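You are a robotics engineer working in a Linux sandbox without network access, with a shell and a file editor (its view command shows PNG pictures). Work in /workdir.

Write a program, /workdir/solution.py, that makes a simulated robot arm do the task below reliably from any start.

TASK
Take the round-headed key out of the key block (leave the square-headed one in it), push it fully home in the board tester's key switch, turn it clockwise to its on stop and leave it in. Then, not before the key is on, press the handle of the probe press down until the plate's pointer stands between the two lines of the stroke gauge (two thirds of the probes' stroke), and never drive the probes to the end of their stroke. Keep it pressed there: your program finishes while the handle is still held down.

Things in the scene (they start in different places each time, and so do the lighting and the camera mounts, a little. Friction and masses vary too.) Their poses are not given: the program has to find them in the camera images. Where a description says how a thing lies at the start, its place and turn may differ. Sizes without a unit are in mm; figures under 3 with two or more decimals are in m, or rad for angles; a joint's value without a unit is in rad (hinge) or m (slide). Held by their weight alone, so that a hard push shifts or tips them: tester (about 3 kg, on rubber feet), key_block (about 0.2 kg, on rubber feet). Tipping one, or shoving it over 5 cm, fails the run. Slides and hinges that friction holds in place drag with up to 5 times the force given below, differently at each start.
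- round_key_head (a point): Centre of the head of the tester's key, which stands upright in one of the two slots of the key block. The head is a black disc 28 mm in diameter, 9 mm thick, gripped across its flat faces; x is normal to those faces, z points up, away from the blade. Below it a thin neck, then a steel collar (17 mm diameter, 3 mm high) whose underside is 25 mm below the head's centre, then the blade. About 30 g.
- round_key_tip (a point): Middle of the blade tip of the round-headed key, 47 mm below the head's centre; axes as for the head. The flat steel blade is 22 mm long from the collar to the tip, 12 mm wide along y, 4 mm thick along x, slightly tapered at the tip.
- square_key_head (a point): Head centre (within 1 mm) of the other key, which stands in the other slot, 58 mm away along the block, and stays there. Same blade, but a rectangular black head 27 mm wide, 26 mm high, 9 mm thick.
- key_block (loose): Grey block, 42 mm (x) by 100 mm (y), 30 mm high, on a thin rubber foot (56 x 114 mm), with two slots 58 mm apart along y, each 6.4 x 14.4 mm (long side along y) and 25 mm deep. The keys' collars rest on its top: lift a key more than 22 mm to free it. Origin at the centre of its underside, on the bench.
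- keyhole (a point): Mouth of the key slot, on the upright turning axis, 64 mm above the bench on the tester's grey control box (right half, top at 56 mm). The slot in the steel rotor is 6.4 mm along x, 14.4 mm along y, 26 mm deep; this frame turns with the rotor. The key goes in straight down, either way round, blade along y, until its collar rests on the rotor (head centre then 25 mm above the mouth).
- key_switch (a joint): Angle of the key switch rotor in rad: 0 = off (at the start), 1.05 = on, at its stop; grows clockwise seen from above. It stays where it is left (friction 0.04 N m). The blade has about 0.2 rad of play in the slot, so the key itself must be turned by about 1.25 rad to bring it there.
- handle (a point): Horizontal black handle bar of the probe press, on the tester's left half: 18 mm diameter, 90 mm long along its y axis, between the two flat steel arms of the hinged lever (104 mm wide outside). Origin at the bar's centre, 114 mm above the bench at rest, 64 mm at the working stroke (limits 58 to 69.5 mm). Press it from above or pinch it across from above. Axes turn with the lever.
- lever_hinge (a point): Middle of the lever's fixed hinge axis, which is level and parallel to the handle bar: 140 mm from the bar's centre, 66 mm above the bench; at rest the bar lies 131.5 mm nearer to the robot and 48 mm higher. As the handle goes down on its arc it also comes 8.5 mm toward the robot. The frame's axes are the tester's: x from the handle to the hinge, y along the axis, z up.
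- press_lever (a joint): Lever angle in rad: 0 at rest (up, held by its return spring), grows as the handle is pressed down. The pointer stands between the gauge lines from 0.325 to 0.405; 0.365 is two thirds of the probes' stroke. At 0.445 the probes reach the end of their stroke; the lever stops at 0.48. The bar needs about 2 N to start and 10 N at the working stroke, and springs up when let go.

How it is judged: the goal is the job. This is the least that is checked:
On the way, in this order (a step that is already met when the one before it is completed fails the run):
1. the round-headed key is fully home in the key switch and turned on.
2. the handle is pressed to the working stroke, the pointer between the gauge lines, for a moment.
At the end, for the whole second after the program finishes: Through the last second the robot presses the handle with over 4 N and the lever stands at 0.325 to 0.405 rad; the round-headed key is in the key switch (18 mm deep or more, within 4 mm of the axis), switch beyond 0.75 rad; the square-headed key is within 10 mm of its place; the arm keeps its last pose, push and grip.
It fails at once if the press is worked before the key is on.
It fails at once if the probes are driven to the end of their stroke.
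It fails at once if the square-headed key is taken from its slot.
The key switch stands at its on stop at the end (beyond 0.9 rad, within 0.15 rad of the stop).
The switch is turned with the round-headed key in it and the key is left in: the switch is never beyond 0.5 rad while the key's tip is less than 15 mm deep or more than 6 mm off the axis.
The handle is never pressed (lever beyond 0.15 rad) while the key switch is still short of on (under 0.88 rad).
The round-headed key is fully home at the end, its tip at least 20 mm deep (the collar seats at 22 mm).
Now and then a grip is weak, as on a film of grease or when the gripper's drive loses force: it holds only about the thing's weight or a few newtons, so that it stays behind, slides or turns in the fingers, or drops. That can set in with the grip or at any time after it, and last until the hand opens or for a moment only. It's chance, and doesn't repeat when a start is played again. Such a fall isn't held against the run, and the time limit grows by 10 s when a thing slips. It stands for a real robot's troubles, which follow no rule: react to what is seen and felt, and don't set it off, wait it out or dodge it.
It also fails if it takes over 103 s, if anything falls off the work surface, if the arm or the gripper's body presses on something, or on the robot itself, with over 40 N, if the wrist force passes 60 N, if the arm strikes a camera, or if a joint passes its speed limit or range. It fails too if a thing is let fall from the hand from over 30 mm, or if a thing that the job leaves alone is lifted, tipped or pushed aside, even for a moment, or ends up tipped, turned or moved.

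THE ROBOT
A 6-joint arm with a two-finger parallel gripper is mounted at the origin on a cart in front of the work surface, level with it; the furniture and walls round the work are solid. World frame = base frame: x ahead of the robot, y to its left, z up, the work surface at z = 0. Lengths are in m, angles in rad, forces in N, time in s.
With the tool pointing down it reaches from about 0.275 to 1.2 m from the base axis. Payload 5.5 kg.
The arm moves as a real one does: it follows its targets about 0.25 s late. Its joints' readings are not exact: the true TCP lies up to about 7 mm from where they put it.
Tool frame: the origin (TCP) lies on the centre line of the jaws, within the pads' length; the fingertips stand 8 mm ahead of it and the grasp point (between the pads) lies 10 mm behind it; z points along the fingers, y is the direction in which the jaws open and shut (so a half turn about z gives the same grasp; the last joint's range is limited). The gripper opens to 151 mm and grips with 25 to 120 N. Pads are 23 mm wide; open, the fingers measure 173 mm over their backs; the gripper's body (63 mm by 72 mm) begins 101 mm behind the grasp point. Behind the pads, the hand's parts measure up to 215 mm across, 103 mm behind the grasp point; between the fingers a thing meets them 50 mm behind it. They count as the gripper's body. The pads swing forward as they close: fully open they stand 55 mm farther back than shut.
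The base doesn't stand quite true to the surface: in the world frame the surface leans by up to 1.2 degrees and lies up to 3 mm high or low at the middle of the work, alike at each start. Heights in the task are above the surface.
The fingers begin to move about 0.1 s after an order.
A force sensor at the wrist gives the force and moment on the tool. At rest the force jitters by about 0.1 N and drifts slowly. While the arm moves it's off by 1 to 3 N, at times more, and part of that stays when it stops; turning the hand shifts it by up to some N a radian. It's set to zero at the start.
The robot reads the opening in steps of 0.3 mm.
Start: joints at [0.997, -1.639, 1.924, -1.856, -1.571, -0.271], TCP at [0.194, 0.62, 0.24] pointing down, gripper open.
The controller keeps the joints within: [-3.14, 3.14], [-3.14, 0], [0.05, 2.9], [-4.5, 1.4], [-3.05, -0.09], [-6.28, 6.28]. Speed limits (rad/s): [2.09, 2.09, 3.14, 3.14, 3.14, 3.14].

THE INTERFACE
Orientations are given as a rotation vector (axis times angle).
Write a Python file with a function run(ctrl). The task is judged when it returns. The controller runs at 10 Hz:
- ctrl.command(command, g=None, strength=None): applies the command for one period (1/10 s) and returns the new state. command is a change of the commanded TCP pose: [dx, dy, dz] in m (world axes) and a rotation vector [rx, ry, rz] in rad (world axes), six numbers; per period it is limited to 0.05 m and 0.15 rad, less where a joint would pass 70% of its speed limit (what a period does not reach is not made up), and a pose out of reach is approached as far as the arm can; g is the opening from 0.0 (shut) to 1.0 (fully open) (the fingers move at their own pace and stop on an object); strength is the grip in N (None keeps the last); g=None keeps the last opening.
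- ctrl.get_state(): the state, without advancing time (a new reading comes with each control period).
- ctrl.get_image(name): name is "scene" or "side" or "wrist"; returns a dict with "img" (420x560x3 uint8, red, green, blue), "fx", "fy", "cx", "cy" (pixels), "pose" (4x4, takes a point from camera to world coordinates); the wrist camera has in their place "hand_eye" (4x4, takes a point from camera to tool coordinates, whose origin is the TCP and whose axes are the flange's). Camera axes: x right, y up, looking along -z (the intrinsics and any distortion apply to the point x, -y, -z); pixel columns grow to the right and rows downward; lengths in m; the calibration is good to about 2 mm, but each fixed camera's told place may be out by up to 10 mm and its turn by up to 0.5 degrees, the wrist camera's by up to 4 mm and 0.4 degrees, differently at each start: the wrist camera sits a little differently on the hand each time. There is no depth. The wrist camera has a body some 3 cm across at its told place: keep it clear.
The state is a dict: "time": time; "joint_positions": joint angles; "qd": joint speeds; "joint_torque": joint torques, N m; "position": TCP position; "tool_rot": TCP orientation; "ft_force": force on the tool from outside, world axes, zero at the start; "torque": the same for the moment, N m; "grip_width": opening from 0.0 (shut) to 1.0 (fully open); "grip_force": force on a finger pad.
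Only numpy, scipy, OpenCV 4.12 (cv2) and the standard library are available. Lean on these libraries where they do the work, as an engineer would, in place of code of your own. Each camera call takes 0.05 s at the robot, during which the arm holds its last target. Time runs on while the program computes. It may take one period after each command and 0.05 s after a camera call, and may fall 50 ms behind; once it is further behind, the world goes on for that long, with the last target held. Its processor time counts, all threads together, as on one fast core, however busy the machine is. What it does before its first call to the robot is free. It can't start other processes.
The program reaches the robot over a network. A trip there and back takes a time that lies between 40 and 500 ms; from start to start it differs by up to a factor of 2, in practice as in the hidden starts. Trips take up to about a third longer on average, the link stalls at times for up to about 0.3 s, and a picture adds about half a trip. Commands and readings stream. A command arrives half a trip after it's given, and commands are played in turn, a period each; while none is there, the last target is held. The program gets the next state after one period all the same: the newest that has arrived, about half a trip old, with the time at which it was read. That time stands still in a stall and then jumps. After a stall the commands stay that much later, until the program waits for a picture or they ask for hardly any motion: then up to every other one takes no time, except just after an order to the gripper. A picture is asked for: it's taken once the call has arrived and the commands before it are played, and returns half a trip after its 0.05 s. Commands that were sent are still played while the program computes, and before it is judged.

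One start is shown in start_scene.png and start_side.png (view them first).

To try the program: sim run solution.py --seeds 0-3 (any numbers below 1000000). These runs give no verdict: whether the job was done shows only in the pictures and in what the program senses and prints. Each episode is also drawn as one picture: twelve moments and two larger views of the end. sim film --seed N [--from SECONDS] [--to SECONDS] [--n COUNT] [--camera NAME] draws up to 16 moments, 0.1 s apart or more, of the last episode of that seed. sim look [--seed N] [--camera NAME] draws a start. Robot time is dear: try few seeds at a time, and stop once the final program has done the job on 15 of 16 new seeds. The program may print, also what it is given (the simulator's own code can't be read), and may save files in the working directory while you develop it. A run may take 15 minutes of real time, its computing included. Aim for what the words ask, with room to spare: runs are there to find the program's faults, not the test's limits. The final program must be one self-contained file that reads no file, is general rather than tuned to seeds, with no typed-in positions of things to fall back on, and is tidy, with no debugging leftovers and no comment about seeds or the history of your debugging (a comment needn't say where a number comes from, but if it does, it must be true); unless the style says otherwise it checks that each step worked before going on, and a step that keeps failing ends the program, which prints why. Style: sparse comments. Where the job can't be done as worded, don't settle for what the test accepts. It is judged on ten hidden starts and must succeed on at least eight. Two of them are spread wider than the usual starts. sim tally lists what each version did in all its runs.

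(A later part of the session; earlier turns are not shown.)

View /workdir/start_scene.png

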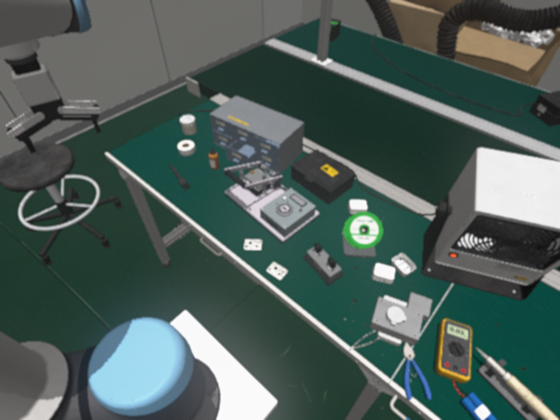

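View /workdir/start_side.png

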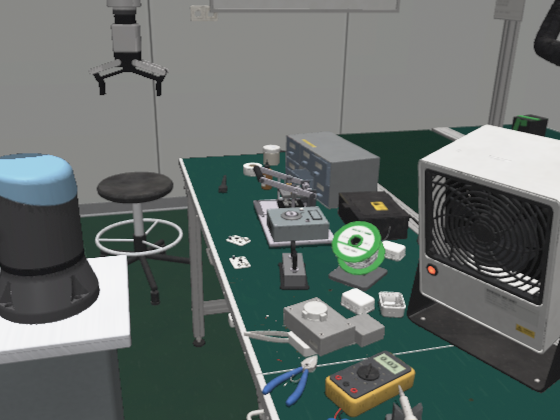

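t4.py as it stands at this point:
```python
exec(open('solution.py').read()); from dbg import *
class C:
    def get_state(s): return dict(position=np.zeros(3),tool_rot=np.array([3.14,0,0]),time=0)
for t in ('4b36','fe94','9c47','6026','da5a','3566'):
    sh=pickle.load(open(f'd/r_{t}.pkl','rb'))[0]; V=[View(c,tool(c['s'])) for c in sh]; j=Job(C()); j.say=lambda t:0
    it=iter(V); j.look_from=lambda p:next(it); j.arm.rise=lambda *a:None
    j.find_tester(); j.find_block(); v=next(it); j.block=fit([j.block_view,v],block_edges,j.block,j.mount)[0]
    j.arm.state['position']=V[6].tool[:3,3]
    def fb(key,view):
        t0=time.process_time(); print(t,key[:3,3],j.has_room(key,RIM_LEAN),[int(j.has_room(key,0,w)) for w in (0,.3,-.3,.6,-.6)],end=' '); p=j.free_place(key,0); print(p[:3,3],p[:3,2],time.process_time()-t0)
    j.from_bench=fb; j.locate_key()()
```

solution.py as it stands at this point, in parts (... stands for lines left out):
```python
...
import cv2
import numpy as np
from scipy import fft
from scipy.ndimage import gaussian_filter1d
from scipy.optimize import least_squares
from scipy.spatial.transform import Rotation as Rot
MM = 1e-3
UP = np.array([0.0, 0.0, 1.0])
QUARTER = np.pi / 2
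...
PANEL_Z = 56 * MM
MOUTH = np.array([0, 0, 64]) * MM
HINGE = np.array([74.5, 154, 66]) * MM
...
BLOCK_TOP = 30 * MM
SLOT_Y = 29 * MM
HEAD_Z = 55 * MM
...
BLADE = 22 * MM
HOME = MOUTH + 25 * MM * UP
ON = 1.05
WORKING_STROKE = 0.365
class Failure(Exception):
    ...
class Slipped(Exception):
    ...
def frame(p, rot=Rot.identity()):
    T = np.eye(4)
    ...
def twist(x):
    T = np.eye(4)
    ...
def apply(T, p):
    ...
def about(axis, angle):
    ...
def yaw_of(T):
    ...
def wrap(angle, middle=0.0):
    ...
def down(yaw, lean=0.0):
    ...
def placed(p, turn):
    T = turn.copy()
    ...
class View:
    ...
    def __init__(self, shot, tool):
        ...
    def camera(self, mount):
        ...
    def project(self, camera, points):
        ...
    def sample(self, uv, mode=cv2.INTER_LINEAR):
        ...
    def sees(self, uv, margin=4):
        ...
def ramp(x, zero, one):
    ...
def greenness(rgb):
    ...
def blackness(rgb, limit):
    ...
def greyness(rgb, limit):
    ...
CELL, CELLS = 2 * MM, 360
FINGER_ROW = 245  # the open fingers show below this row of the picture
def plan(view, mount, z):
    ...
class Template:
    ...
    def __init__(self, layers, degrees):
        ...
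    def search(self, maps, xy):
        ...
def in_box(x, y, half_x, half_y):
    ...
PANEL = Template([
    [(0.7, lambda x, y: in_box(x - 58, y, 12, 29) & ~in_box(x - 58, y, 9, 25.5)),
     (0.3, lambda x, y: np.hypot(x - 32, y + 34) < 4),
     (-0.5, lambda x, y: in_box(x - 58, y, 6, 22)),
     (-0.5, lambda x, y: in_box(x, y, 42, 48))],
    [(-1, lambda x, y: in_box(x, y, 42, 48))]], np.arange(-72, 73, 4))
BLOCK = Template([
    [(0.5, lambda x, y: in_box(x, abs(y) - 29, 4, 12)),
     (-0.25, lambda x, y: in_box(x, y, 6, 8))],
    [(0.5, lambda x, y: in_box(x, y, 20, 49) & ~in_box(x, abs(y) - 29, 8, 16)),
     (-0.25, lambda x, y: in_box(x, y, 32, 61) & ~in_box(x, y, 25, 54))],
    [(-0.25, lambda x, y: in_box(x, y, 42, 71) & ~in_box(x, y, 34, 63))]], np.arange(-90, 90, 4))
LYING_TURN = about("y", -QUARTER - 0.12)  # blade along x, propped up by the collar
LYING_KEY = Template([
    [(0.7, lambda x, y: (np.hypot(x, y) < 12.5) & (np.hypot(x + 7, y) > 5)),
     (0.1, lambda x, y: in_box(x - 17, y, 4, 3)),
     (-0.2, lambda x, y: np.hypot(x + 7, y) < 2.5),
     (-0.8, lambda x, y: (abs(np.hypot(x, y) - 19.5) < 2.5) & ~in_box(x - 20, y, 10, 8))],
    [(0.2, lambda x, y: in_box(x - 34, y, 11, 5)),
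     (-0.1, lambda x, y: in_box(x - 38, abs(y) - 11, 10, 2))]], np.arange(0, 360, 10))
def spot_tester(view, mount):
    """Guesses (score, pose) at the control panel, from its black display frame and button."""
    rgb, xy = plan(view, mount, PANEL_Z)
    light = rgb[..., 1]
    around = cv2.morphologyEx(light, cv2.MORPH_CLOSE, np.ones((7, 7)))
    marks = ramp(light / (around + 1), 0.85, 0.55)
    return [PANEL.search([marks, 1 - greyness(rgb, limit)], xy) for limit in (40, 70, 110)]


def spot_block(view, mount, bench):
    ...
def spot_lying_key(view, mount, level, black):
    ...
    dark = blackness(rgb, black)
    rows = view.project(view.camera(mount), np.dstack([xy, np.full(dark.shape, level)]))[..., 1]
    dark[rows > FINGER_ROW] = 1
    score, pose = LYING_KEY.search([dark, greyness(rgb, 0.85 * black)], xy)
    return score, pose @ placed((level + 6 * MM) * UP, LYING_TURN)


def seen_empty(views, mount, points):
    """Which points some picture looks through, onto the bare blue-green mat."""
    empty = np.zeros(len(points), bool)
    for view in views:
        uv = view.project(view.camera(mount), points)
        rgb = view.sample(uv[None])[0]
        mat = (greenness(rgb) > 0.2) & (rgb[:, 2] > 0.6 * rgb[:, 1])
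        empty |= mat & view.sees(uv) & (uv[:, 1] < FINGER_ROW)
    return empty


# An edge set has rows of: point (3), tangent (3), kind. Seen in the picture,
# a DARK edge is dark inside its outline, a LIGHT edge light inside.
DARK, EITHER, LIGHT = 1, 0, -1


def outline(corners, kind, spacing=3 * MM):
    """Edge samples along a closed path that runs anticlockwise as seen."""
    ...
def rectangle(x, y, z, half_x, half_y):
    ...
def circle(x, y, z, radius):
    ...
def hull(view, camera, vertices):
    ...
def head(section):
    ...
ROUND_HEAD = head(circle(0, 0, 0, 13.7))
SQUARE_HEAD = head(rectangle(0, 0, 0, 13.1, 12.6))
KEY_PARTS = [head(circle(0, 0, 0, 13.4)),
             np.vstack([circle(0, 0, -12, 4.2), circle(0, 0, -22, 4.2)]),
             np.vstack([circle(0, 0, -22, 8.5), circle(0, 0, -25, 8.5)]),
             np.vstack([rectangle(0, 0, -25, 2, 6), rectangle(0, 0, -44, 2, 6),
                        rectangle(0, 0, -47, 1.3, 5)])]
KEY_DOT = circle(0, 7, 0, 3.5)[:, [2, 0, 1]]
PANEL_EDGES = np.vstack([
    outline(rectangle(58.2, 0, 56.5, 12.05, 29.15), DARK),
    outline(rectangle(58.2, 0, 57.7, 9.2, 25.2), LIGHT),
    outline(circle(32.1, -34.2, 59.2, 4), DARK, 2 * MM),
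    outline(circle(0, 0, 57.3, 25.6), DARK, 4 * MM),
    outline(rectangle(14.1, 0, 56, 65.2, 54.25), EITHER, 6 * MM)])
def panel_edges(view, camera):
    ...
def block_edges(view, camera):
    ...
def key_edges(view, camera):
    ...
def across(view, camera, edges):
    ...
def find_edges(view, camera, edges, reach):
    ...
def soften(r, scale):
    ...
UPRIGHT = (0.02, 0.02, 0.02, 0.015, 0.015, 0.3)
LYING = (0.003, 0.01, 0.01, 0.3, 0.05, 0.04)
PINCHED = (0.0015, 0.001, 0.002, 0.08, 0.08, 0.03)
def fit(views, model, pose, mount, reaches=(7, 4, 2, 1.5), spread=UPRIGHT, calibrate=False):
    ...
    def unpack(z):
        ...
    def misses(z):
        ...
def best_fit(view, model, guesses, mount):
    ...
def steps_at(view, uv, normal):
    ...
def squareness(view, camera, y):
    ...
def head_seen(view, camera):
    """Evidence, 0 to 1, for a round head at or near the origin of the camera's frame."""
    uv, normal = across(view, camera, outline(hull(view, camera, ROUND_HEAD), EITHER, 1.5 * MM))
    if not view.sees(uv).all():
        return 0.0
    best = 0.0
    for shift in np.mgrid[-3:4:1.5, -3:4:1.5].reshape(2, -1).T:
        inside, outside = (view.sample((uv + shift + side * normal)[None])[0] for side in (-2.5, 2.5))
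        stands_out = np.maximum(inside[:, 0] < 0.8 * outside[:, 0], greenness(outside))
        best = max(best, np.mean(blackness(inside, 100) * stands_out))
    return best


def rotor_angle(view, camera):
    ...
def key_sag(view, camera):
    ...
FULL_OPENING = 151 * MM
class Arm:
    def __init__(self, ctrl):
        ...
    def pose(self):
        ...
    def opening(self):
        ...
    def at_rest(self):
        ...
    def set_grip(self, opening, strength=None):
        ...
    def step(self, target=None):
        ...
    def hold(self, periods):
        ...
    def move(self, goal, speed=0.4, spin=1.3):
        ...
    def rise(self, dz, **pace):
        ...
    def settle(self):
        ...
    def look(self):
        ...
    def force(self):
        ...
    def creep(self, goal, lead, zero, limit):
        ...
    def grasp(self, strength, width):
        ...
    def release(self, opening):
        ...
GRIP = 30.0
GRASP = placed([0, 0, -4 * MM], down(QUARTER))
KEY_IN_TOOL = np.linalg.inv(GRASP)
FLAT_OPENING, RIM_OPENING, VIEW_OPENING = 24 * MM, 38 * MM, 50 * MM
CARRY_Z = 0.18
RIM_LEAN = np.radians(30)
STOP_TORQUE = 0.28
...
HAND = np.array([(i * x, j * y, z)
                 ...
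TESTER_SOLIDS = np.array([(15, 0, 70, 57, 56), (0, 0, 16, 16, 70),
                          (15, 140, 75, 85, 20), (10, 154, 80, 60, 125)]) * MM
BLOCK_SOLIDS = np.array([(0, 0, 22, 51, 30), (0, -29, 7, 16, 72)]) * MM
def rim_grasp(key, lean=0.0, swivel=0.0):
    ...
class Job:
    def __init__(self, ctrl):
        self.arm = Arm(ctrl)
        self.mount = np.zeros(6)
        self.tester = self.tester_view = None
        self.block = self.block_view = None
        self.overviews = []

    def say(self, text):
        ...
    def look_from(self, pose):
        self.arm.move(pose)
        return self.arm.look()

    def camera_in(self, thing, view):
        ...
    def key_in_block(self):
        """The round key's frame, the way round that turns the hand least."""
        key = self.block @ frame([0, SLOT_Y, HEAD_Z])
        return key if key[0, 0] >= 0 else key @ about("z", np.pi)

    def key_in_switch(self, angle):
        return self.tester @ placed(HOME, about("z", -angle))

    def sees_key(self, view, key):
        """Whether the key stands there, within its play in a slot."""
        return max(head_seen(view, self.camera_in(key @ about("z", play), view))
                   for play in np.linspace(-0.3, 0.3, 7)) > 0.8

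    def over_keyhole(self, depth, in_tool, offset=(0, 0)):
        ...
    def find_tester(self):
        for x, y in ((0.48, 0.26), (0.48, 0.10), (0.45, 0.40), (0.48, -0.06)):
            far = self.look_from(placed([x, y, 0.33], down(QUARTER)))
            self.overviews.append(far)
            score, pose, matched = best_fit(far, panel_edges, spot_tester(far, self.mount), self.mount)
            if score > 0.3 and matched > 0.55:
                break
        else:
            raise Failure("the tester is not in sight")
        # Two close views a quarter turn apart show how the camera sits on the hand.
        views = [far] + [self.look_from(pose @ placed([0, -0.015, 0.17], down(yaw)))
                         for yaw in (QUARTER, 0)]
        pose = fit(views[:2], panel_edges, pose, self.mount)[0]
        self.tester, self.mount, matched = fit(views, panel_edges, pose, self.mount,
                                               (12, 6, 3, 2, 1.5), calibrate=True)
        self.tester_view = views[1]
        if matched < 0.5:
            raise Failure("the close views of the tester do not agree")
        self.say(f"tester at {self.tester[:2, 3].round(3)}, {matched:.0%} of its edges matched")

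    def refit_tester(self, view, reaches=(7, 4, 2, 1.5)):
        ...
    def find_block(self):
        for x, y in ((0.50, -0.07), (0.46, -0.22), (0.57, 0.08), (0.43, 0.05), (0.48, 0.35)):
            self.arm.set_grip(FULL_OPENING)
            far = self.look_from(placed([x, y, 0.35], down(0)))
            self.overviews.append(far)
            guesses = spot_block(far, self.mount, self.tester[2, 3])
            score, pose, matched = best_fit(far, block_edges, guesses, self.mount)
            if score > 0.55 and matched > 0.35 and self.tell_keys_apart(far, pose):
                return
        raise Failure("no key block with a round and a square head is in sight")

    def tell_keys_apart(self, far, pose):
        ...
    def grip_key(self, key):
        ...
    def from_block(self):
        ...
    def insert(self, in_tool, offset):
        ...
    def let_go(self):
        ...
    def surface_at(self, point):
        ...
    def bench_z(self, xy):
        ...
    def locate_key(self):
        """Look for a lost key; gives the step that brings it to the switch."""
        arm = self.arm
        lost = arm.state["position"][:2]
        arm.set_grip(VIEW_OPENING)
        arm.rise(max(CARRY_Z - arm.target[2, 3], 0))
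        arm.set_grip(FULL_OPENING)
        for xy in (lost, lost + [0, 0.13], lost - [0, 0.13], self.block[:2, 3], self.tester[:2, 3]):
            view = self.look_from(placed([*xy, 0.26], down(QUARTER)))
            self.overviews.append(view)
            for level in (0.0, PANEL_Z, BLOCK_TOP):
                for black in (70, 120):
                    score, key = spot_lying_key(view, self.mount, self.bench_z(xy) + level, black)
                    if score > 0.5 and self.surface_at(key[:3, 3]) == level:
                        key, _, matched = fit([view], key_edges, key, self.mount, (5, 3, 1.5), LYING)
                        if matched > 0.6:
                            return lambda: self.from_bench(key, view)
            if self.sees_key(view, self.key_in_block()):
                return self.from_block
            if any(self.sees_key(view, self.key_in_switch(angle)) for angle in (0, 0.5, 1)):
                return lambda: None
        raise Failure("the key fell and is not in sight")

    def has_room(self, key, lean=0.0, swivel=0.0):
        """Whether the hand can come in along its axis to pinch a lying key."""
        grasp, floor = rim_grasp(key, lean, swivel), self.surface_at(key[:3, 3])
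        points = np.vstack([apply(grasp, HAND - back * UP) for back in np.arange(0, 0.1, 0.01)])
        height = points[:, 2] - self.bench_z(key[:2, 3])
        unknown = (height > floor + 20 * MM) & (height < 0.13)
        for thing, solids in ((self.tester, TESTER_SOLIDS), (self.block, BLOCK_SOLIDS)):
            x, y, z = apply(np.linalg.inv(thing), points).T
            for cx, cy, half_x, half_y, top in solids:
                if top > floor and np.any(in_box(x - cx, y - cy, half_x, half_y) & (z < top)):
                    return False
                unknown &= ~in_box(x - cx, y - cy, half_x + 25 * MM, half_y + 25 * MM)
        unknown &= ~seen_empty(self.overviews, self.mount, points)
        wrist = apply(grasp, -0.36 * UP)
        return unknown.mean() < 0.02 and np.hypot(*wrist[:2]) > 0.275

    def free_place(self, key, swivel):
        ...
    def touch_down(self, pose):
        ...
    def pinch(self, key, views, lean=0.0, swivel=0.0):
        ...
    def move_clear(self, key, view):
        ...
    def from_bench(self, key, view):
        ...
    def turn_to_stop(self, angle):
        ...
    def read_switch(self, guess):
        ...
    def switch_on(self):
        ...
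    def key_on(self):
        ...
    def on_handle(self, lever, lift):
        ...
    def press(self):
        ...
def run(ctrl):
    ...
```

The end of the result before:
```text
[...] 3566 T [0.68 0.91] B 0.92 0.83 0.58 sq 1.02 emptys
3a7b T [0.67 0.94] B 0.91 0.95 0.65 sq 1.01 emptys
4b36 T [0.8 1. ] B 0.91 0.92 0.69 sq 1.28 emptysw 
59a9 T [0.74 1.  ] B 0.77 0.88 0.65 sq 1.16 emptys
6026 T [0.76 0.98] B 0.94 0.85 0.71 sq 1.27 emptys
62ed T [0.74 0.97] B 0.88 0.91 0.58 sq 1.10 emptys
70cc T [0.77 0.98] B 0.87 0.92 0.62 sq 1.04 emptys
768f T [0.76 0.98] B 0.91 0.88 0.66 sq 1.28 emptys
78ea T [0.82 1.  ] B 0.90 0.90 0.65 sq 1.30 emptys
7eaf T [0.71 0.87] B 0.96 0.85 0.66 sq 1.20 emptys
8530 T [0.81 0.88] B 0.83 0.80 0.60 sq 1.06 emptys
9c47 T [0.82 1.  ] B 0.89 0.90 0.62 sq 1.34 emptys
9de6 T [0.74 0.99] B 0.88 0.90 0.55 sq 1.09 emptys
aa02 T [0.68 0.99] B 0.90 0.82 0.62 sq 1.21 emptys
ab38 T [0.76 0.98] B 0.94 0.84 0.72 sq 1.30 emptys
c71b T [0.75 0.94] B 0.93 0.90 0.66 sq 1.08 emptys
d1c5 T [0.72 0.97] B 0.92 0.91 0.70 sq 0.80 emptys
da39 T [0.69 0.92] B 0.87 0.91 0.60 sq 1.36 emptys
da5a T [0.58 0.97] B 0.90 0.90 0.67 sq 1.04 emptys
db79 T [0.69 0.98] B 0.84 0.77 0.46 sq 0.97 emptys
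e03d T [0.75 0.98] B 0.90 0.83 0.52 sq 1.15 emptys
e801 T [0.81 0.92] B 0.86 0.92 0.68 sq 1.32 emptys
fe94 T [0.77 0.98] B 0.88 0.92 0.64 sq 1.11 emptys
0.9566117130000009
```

```bash
cd /workdir; python3 - <<'E'
s=open('vis.py').read()
s=s.replace("empty |= mat & view.sees(uv) & (uv[:, 1] < FINGER_ROW)","empty |= mat & view.sees(uv)")
s=s.replace('''        stands_out = np.maximum(inside[:, 0] < 0.8 * outside[:, 0], greenness(outside))
        best = max(best, np.mean(blackness(inside, 100) * stands_out))
''','''        ratio = inside[:, 0] / (outside[:, 0] + 1)
        dark = blackness(inside, 100) * np.maximum(ratio < 0.8, greenness(outside))
        shiny = blackness(inside, 170) * (ratio < 0.58)
        best = max(best, np.maximum(dark, shiny).mean())
''').replace("(around + 1), 0.85, 0.55)","(around + 1), 0.9, 0.65)")
open('vis.py','w').write(s)
s=open('job.py').read()
s=s.replace("            self.overviews.append(far)\n","").replace("            self.overviews.append(view)\n","").replace("overviews","views")
s=s.replace('''        return self.arm.look()

    def camera_in''','''        self.views.append(self.arm.look())
        return self.views[-1]

    def camera_in''')
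s=s.replace("def sees_key(self, view, key):","def sees_key(self, view, key, least=0.6):").replace("7)) > 0.8","7)) > least")
s=s.replace("self.key_in_switch(angle)) for angle in (0, 0.5, 1)","self.key_in_switch(angle), 0.8) for angle in (0, 0.5, 1)").replace("unknown.mean() < 0.02","unknown.mean() < 0.01")
open('job.py','w').write(s)
s=open('t4.py').read()
s=s.replace("j.look_from=lambda p:next(it)","j.arm.look=lambda:next(it); j.arm.move=lambda p:0").replace("v=next(it)","v=j.look_from(0)")
open('t4.py','w').write(s)
s=open('t6.py').read()
s=s.replace("j.find_tester()\n","\n    try: j.find_tester()\n    except Exception as e: print(f,st,e); continue\n")
open('t6.py','w').write(s)
E
cat vis.py arm.py job.py > solution.py
python3 t4.py & for g in 1 0.7 1.3; do OMP_NUM_THREADS=1 python3 t6.py $g > o$g.txt 2>&1 & done; wait; cut -c1-130 o1.3.txt; paste <(cut -c1-80 o1.txt) <(cut -c5-60 o0.7.txt)
```

```text
4b36 [0.5205 0.0728 0.0113] False [0, 0, 1, 0, 1] [0.5605 0.0678 0.013 ] [-0.8598 -0.4964 -0.1197] 0.0641072549999997
fe94 [0.4838 0.1022 0.0072] True [1, 1, 1, 1, 1] [0.5238 0.0972 0.009 ] [-0.9928  0.     -0.1197] 0.08850515199999975
9c47 [ 0.4251 -0.0824  0.0059] False [0, 0, 0, 1, 0] [0.4801 0.0476 0.0104] [-0.5695  0.8133 -0.1197] 1.9170070189999997
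6026 [0.5013 0.0613 0.0145] True [1, 1, 1, 1, 1] [0.4963 0.0563 0.0152] [-0.9928  0.     -0.1197] 0.05836579900000061
da5a [ 0.5596 -0.0187  0.0106] False [0, 0, 0, 0, 0] [ 0.5396 -0.0087  0.0145] [-0.9928  0.     -0.1197] 0.05741589900000221
3566 [0.4418 0.2947 0.0739] False [0, 0, 0, 0, 0] [0.4968 0.1847 0.0147] [-0.8598 -0.4964 -0.1197] 0.3303670349999983
0faf T [0.82 0.99] B 0.84 0.91 0.75 sq 1.18 emptysw 0.55 | pre 0.87 seen 0.93
296c T [0.72 0.91] B 0.70 0.94 0.70 sq 1.10 emptysw 0.15
3566 T [0.72 0.94] B 0.93 0.96 0.63 sq 0.94 emptysw 0.52 | pre 0.92 seen 1.00 | loc blk 0.00 sw 0.21
3a7b T [0.65 0.95] B 0.95 0.95 0.65 sq 1.09 emptysw 0.04 | pre 0.89 seen 0.96 | hover 0.78 sag 0.0
4b36 T [0.82 0.99] B 0.84 0.91 0.75 sq 1.20 emptysw 0.51 | pre 0.85 seen 0.95 | loc blk 0.26 sw 0.18
59a9 T [0.82 0.95] B 0.85 0.91 0.67 sq 1.19 emptysw 0.33 | pre 0.92 seen 1.00 | loc blk 1.00 sw 0.00 | hover 0.81 sag -2.0 | rot 1
6026 T [0.79 0.96] B 0.92 0.88 0.72 sq 1.20 emptysw 0.48 | pre 0.89 seen 0.97 | loc blk 0.23 sw 0.23 | rot -0.02 seen 1.00 | rot 1
62ed T [0.74 0.94] B 0.86 0.92 0.67 sq 1.04 emptysw 0.28 | pre 0.88 seen 0.99 | hover 0.74 sag -1.0 | rot 1.06 seen 1.00
70cc T [0.82 0.98] B 0.89 0.92 0.68 sq 1.09 emptysw 0.23 | pre 0.93 seen 1.00 | hover 0.69 sag 0.0 | rot 1.06 seen 1.00
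768f T [0.82 0.96] B 0.90 0.88 0.76 sq 1.19 emptysw 0.58 | pre 0.87 seen 0.99 | hover 0.73 sag 0.5
78ea T [0.87 0.94] B 0.79 0.90 0.69 sq 1.27 emptysw 0.52 | pre 0.86 seen 1.00 | hover 0.69 sag 0.0 | rot 1.06 seen 0.99
7eaf T [0.68 0.81] B 0.90 0.87 0.76 sq 1.15 emptysw 0.29 | pre 0.92 seen 1.00 | hover 0.74 sag 0.0
8530 T [0.86 0.87] B 0.81 0.80 0.60 sq 1.02 emptysw 0.30 | pre 0.89 seen 0.99 | hover 0.72 sag 1.0 | rot 1.06 seen 1.00
9c47 T [0.87 0.94] B 0.79 0.90 0.65 sq 1.32 emptysw 0.54 | pre 0.90 seen 1.00 | loc blk 0.41 sw 0.00 | rot -0.02 seen 0.93 | rot 1
9de6 T [0.75 0.93] B 0.88 0.90 0.67 sq 0.95 emptysw 0.26 | pre 0.93 seen 1.00 | loc blk 1.00 sw 0.00 | hover 0.72 sag -3.0 | rot 1
aa02 T [0.74 0.97] B 0.94 0.87 0.71 sq 1.22 emptysw 0.19 | pre 0.91 seen 1.00 | hover 0.74 sag 0.0
ab38 T [0.79 0.96] B 0.92 0.88 0.73 sq 1.24 emptysw 0.49 | pre 0.91 seen 0.96 | hover 0.74 sag 0.5
c71b T [0.76 0.88] B 0.88 0.90 0.71 sq 1.02 emptysw 0.58 | pre 0.88 seen 0.98 | hover 0.71 sag 13.0 | rot 0.02 seen 0.98 | rot 1.0
d1c5 T [0.75 0.91] B 0.69 0.95 0.73 sq 0.84 emptysw 0.29 | pre 0.89 seen 0.86 | hover 0.74 sag 1.5
da39 T [0.75 0.89] B 0.88 0.95 0.66 sq 1.34 emptysw 0.13 | pre 0.87 seen 0.99 | hover 0.78 sag 1.0 | loc blk 0.00 sw 0.94 | rot -0
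da5a T [0.56 0.89] B 0.77 0.90 0.75 sq 0.99 emptysw 0.48 | pre 0.90 seen 0.99 | loc blk 0.26 sw 0.00
db79 T [0.79 0.91] B 0.75 0.78 0.60 sq 0.93 emptysw 0.32 | pre 0.85 seen 1.00 | loc blk 0.00 sw 0.14 | loc blk 0.00 sw 0.00 | loc 
e03d T [0.76 0.91] B 0.88 0.84 0.55 sq 1.12 emptysw 0.35 | pre 0.91 seen 1.00 | hover 0.74 sag 0.0 | rot 1.06 seen 1.00
e801 T [0.84 0.89] B 0.84 0.91 0.72 sq 1.26 emptysw 0.33 | pre 0.93 seen 0.99 | hover 0.72 sag 0.0 | rot 1.06 seen 0.99
fe94 T [0.82 0.98] B 0.90 0.92 0.68 sq 1.20 emptysw 0.23 | pre 0.94 seen 1.00 | loc blk 0.35 sw 0.00 | loc blk 0.22 sw 0.13 | loc 
0.6557771140000028
0faf T [0.81 1.  ] B 0.91 0.92 0.72 sq 1.21 emptysw 0.57 | pre 0.86 seen 0.94	 T [0.81 1.  ] B 0.91 0.92 0.68 sq 1.28 emptysw 0.66 | p
296c T [0.72 0.91] B 0.82 0.94 0.67 sq 1.10 emptysw 0.24	 T [0.72 0.84] B 0.82 0.93 0.64 sq 1.09 emptysw 0.36
3566 T [0.71 0.91] B 0.93 0.91 0.61 sq 0.97 emptysw 0.56 | pre 0.90 seen 1.00 | 	 T [0.71 0.91] B 0.92 0.83 0.58 sq 1.02 emptysw 0.66 | p
3a7b T [0.72 0.96] B 0.94 0.95 0.65 sq 1.07 emptysw 0.10 | pre 0.90 seen 1.00 | 	 T [0.73 0.94] B 0.91 0.95 0.65 sq 1.01 emptysw 0.38 | p
4b36 T [0.81 1.  ] B 0.91 0.92 0.75 sq 1.22 emptysw 0.55 | pre 0.85 seen 0.95 | 	 T [0.81 1.  ] B 0.91 0.92 0.69 sq 1.28 emptysw 0.65 | p
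59a9 T [0.82 1.  ] B 0.82 0.90 0.67 sq 1.19 emptysw 0.50 | pre 0.92 seen 1.00 | 	 T [0.83 1.  ] B 0.77 0.88 0.65 sq 1.16 emptysw 0.64 | p
6026 T [0.79 0.98] B 0.94 0.87 0.72 sq 1.23 emptysw 0.54 | pre 0.90 seen 0.98 | 	 T [0.79 0.98] B 0.94 0.85 0.71 sq 1.27 emptysw 0.69 | p
62ed T [0.79 1.  ] B 0.88 0.92 0.60 sq 1.06 emptysw 0.35 | pre 0.88 seen 1.00 | 	 T [0.79 0.97] B 0.88 0.91 0.58 sq 1.10 emptysw 0.42 | p
70cc T [0.82 0.98] B 0.89 0.92 0.65 sq 1.08 emptysw 0.42 | pre 0.93 seen 1.00 | 	 T [0.82 0.98] B 0.87 0.92 0.62 sq 1.04 emptysw 0.55 | p
768f T [0.82 0.98] B 0.91 0.88 0.74 sq 1.23 emptysw 0.66 | pre 0.88 seen 1.00 | 	 T [0.82 0.98] B 0.91 0.88 0.66 sq 1.28 emptysw 0.76 | p
78ea T [0.87 1.  ] B 0.89 0.90 0.67 sq 1.29 emptysw 0.58 | pre 0.87 seen 1.00 | 	 T [0.87 1.  ] B 0.90 0.90 0.65 sq 1.30 emptysw 0.64 | p
7eaf T [0.76 0.86] B 0.96 0.86 0.72 sq 1.17 emptysw 0.41 | pre 0.92 seen 1.00 | 	 T [0.76 0.86] B 0.96 0.84 0.66 sq 1.20 emptysw 0.42 | p
8530 T [0.86 0.88] B 0.83 0.80 0.60 sq 1.02 emptysw 0.34 | pre 0.86 seen 0.99 | 	 T [0.86 0.88] B 0.83 0.80 0.60 sq 1.06 emptysw 0.43 | p
9c47 T [0.87 1.  ] B 0.89 0.90 0.63 sq 1.33 emptysw 0.60 | pre 0.89 seen 1.00 | 	 T [0.87 1.  ] B 0.89 0.90 0.62 sq 1.34 emptysw 0.67 | p
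9de6 T [0.77 0.99] B 0.86 0.90 0.57 sq 1.06 emptysw 0.42 | pre 0.92 seen 1.00 | 	 T [0.77 0.99] B 0.88 0.90 0.55 sq 1.09 emptysw 0.66 | p
aa02 T [0.75 0.99] B 0.90 0.85 0.69 sq 1.22 emptysw 0.25 | pre 0.91 seen 1.00 | 	 T [0.75 0.99] B 0.90 0.82 0.62 sq 1.21 emptysw 0.50 | p
ab38 T [0.79 0.98] B 0.94 0.86 0.72 sq 1.29 emptysw 0.54 | pre 0.93 seen 0.98 | 	 T [0.79 0.98] B 0.94 0.84 0.72 sq 1.30 emptysw 0.68 | p
c71b T [0.78 0.95] B 0.93 0.90 0.68 sq 1.05 emptysw 0.67 | pre 0.88 seen 0.99 | 	 T [0.78 0.94] B 0.93 0.90 0.66 sq 1.08 emptysw 0.72 | p
d1c5 T [0.76 0.97] B 0.91 0.93 0.72 sq 0.83 emptysw 0.44 | pre 0.89 seen 0.91 | 	 T [0.76 0.97] B 0.92 0.91 0.70 sq 0.80 emptysw 0.69 | p
da39 T [0.75 0.92] B 0.86 0.94 0.66 sq 1.34 emptysw 0.38 | pre 0.85 seen 0.99 | 	 T [0.75 0.92] B 0.87 0.91 0.60 sq 1.36 emptysw 0.64 | p
da5a T [0.72 0.97] B 0.90 0.90 0.73 sq 1.02 emptysw 0.56 | pre 0.92 seen 1.00 | 	 T [0.72 0.97] B 0.90 0.90 0.67 sq 1.04 emptysw 0.62 | p
db79 T [0.8  0.98] B 0.84 0.78 0.50 sq 0.95 emptysw 0.36 | pre 0.85 seen 1.00 | 	 T [0.8  0.98] B 0.84 0.77 0.46 sq 0.99 emptysw 0.45 | p
e03d T [0.81 0.98] B 0.90 0.83 0.53 sq 1.14 emptysw 0.38 | pre 0.91 seen 1.00 | 	 T [0.81 0.98] B 0.90 0.83 0.52 sq 1.15 emptysw 0.50 | p
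e801 T [0.84 0.91] B 0.86 0.92 0.72 sq 1.30 emptysw 0.47 | pre 0.93 seen 1.00 | 	 T [0.84 0.92] B 0.86 0.92 0.68 sq 1.32 emptysw 0.57 | p
fe94 T [0.82 0.98] B 0.89 0.92 0.67 sq 1.17 emptysw 0.44 | pre 0.94 seen 1.00 | 	 T [0.82 0.98] B 0.88 0.92 0.64 sq 1.11 emptysw 0.55 | p
0.6402022520000088	23277030000065
```

```bash
cd /workdir; cat > t8.py <<'E'
exec(open('t4.py').read().replace("('4b36','fe94','9c47','6026','da5a','3566')","('9c47',)").replace("t0=time.process_time(); print","global K; K=key; t0=time.process_time(); print"))
ims=[]
for lean in (RIM_LEAN,0):
    g=rim_grasp(K,lean); P=np.vstack([apply(g,HAND-b*UP) for b in np.arange(0,.1,.01)]); h=P[:,2]-j.bench_z(K[:2,3])
    bad=P[(h>.02)&(h<.13)&~seen_empty(j.views,j.mount,P)]; print(len(bad),len(P))
    for v in (j.views[3],j.views[4],j.views[6]):
        im=v.rgb[...,::-1].astype('u1').copy()
        for p in v.project(v.camera(j.mount),bad): cv2.circle(im,tuple(p.astype(int)),1,(0,0,255),-1)
        ims.append(im)
sheet(ims,3)
E
python3 t8.py
```

View /workdir/m.png

```text
9c47 [ 0.4251 -0.0824  0.0059] False [0, 0, 0, 1, 0] [0.4801 0.0476 0.0104] [-0.5695  0.8133 -0.1197] 1.6271185760000009
308 1800
49 1800
```

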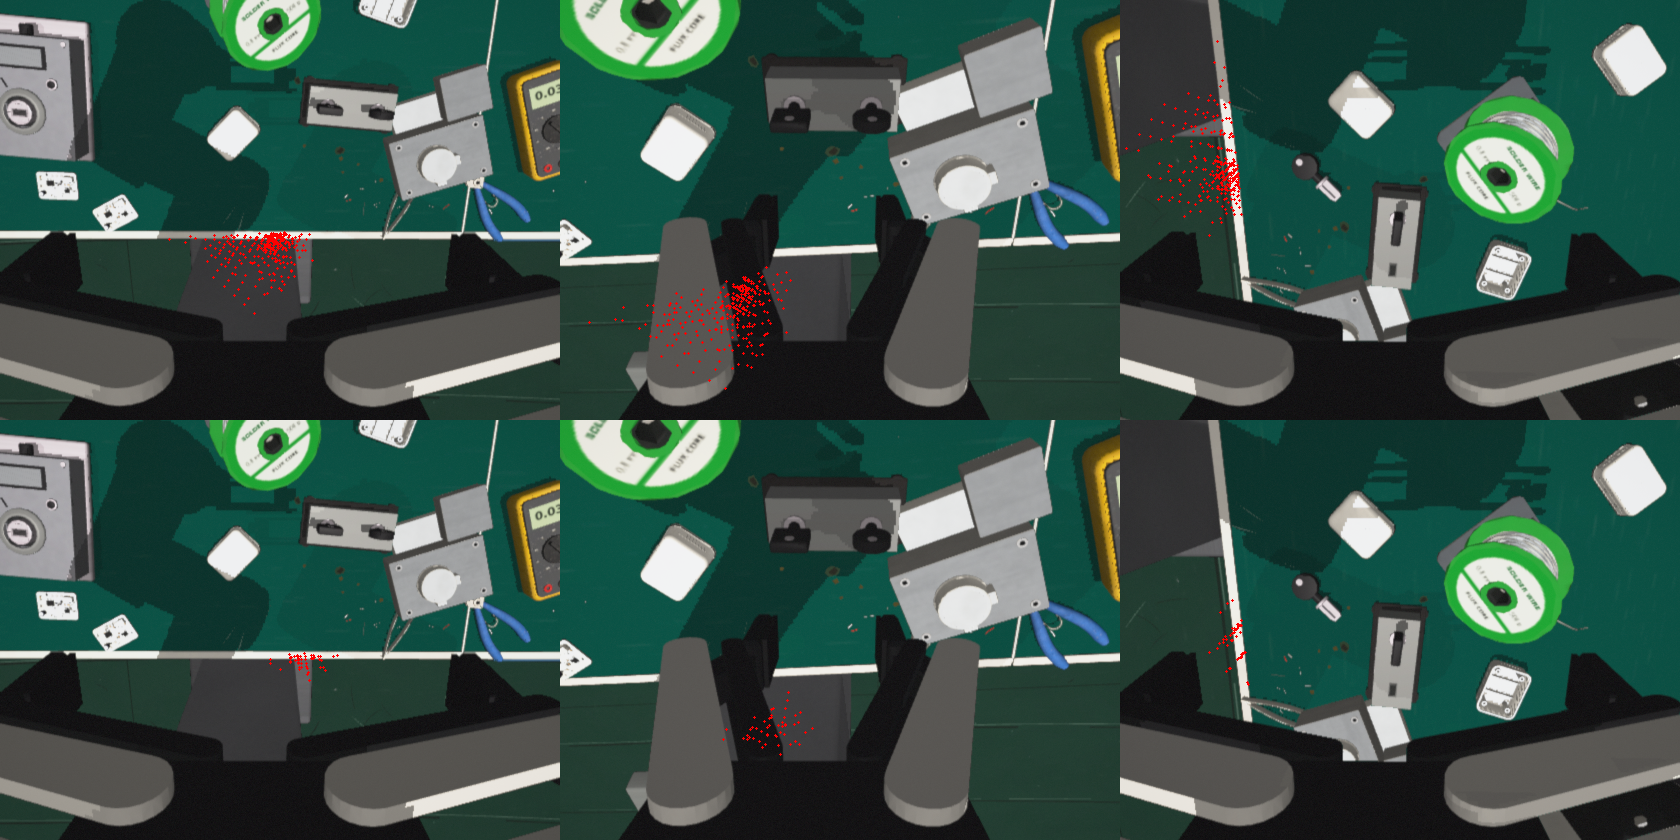

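```bash
cd /workdir; python3 - <<'E'
s=open('vis.py').read()
a=s.index('def seen_empty'); b=s.index('# An edge set')
s=s[:a]+'''def is_mat(rgb):
    return (greenness(rgb) > 0.2) & (rgb[..., 2] > 0.7 * rgb[..., 1])


def front_edge(view, mount, bench):
    """The x at which the mat begins."""
    rgb, xy = plan(view, mount, bench)
    width = np.sum(is_mat(rgb) & (greenness(rgb) > 0.8), axis=0)
    return xy[0, np.argmax(width > 0.5 * width.max()), 0]


def seen_empty(views, mount, points):
    """Which points some picture looks through, onto bare mat."""
    pixels = [view.project(view.camera(mount), points) for view in views]
    return np.any([is_mat(view.sample(uv[None])[0]) & view.sees(uv)
                   for view, uv in zip(views, pixels)], axis=0)


'''+s[b:]
open('vis.py','w').write(s)
s=open('job.py').read()
s=s.replace('''self.tell_keys_apart(far, pose):
''','''self.tell_keys_apart(far, pose):
                self.front = front_edge(far, self.mount, self.block[2, 3])
''').replace("self.block_view = None\n","self.block_view = self.front = None\n")
s=s.replace('''        unknown = (height > floor + 20 * MM) & (height < 0.13)
''','''        # Other clutter must be ruled out by sight, except where the line of sight leaves the bench.
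        unknown = (height > floor + 0.02) & (height < 0.13) & (points[:, 0] > self.front + 0.01 + 0.35 * height)
''')
open('job.py','w').write(s)
E
cat vis.py arm.py job.py > solution.py; sed -i 's/print(t,key/print(t,j.front,key/' t4.py; python3 t4.py
(cat solution.py rec.py drop.py; echo "BATCH='b'; MODES=[23,27,30,33,(0,3,0),28]") > x.py; time sim run x.py --seeds 2,14,22-25
```

```text
4b36 0.3580177113292524 [0.5205 0.0728 0.0113] False [0, 0, 1, 0, 1] [0.5605 0.0678 0.013 ] [-0.8598 -0.4964 -0.1197] 0.04585951299999991
fe94 0.3559944396130802 [0.4838 0.1022 0.0072] True [1, 1, 1, 1, 1] [0.5238 0.0972 0.009 ] [-0.9928  0.     -0.1197] 0.049094164999999634
9c47 0.3560689350872933 [ 0.4251 -0.0824  0.0059] True [1, 1, 1, 1, 1] [ 0.4201 -0.0874  0.0071] [-0.8598 -0.4964 -0.1197] 0.04591724399999997
6026 0.3560015308768262 [0.5013 0.0613 0.0145] True [1, 1, 1, 1, 1] [0.4963 0.0563 0.0152] [-0.9928  0.     -0.1197] 0.027834764999999706
da5a 0.35597482408747505 [ 0.5596 -0.0187  0.0106] False [0, 0, 0, 0, 0] [ 0.5396 -0.0087  0.0145] [-0.9928  0.     -0.1197] 0.03628544500000075
3566 0.3580144058763238 [0.4418 0.2947 0.0739] False [0, 0, 0, 0, 0] [0.4518 0.1847 0.0137] [-0.8598 -0.4964 -0.1197] 0.19365452999999988
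seed 2: ran (35.53 s, 2.95 s of it while the program computed)
  peaks (forces smoothed over 0.04 s; joint_speed as a share of its limit): {'wrist_N': 6.73, 'joint_speed': 0.38}
  printed:
      7.3 s  tester at [0.481 0.185], 97% of its edges matched
     14.4 s  key block at [ 0.496 -0.002], heads' shapes differ by 0.90
    MODE 33
    forced drop [0.4785 0.165  0.181 ]
     23.3 s  the fingers are empty
     33.7 s  stopped: the key fell and is not in sight
    saved 4b36
seed 14: ran (59.93 s, 1.65 s of it while the program computed)
  peaks (forces smoothed over 0.04 s; joint_speed as a share of its limit): {'wrist_N': 17.51, 'joint_speed': 0.43}
  printed:
      7.6 s  tester at [0.457 0.227], 97% of its edges matched
     12.7 s  key block at [ 0.469 -0.096], heads' shapes differ by 1.10
    MODE 23
    forced drop [ 0.459  -0.0687  0.1468]
     20.6 s  the fingers are empty
     41.7 s  key pushed in by 20.6 mm, ending with 6.8 N
     46.8 s  key turned by 1.53 rad, ending with 0.32 N m
     49.8 s  key in the switch, rotor at 1.04 rad
     58.3 s  handle held 50.6 mm down with 10.0 N
    saved 296c
seed 22: ran (56.23 s, 1.45 s of it while the program computed)
  peaks (forces smoothed over 0.04 s; joint_speed as a share of its limit): {'wrist_N': 15.07, 'joint_speed': 0.44}
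  printed:
      8.2 s  tester at [0.549 0.128], 99% of its edges matched
     12.4 s  key block at [ 0.427 -0.127], heads' shapes differ by 1.08
    MODE 30
     19.0 s  the fingers are empty
    forced drop [ 0.4205 -0.0987  0.2541]
     39.0 s  key pushed in by 20.7 mm, ending with 6.8 N
     44.0 s  key turned by 1.51 rad, ending with 0.29 N m
     46.7 s  key in the switch, rotor at 1.06 rad
     54.7 s  handle held 50.5 mm down with 8.7 N
    saved d4c9
seed 23: ran (73.36 s, 1.29 s of it while the program computed)
  peaks (forces smoothed over 0.04 s; joint_speed as a share of its limit): {'wrist_N': 49.16, 'joint_speed': 0.41}
  printed:
      7.4 s  tester at [0.424 0.201], 86% of its edges matched
     11.8 s  key block at [ 0.449 -0.123], heads' shapes differ by 0.89
    MODE 27
    forced drop [ 0.4466 -0.0628  0.1826]
     19.8 s  the fingers are empty
     21.7 s  the key lies at [ 0.422 -0.004  0.015]
     48.8 s  key pushed in by 24.5 mm, ending with 6.0 N
     54.0 s  key in the switch, rotor at 0.02 rad
     60.7 s  key turned by 1.47 rad, ending with 0.30 N m
     63.4 s  key in the switch, rotor at 1.06 rad
     71.8 s  handle held 50.5 mm down with 9.6 N
    saved 2707
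seed 24: ran (82.19 s, 1.2 s of it while the program computed)
  peaks (forces smoothed over 0.04 s; joint_speed as a share of its limit): {'wrist_N': 49.63, 'joint_speed': 0.38}
  printed:
      7.6 s  tester at [0.505 0.145], 99% of its edges matched
     14.1 s  key block at [ 0.505 -0.018], heads' shapes differ by 0.62
    MODE (0, 3, 0)
     24.4 s  the key has slid -8 mm in the fingers
     32.1 s  key pushed in by 12.8 mm, ending with 12.2 N
     34.2 s  the key has slid -8 mm in the fingers
     41.5 s  key pushed in by 13.0 mm, ending with 12.6 N
     43.6 s  the key has slid -8 mm in the fingers
     46.4 s  key pushed in by -4.3 mm, ending with 4.2 N
     48.0 s  the key has slid -8 mm in the fingers
     55.4 s  key pushed in by 13.2 mm, ending with 12.7 N
     57.5 s  the key has slid -8 mm in the fingers
     65.9 s  key pushed in by 13.3 mm, ending with 9.5 N
     67.9 s  the key has slid -8 mm in the fingers
     75.5 s  key pushed in by 13.1 mm, ending with 8.2 N
     77.5 s  the key has slid -8 mm in the fingers
     80.3 s  key pushed in by -5.1 mm, ending with 4.7 N
     80.6 s  stopped: the key does not enter the switch
    saved bb3e
seed 25: ran (26.49 s, 0.66 s of it while the program computed)
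  peaks (forces smoothed over 0.04 s; joint_speed as a share of its limit): {'wrist_N': 6.98, 'joint_speed': 0.46}
  printed:
      7.3 s  tester at [0.477 0.195], 91% of its edges matched
     14.8 s  key block at [ 0.44  -0.112], heads' shapes differ by 0.97
    MODE 28
    forced drop [ 0.4492 -0.1135  0.18  ]
     23.0 s  the fingers are empty
     25.0 s  the key lies at [ 0.546 -0.026  0.013]
     25.0 s  stopped: the fingers have no room around the fallen key
    saved 50fb
seed 2 drawn, picture: /workdir/pics/film_33_2.png
seed 14 drawn, picture: /workdir/pics/film_33_14.png
seed 22 drawn, picture: /workdir/pics/film_33_22.png
seed 23 drawn, picture: /workdir/pics/film_33_23.png
seed 24 drawn, picture: /workdir/pics/film_33_24.png
seed 25 drawn, picture: /workdir/pics/film_33_25.png
6 run

real	5m54.792s
user	0m0.041s
sys	0m0.008s
```

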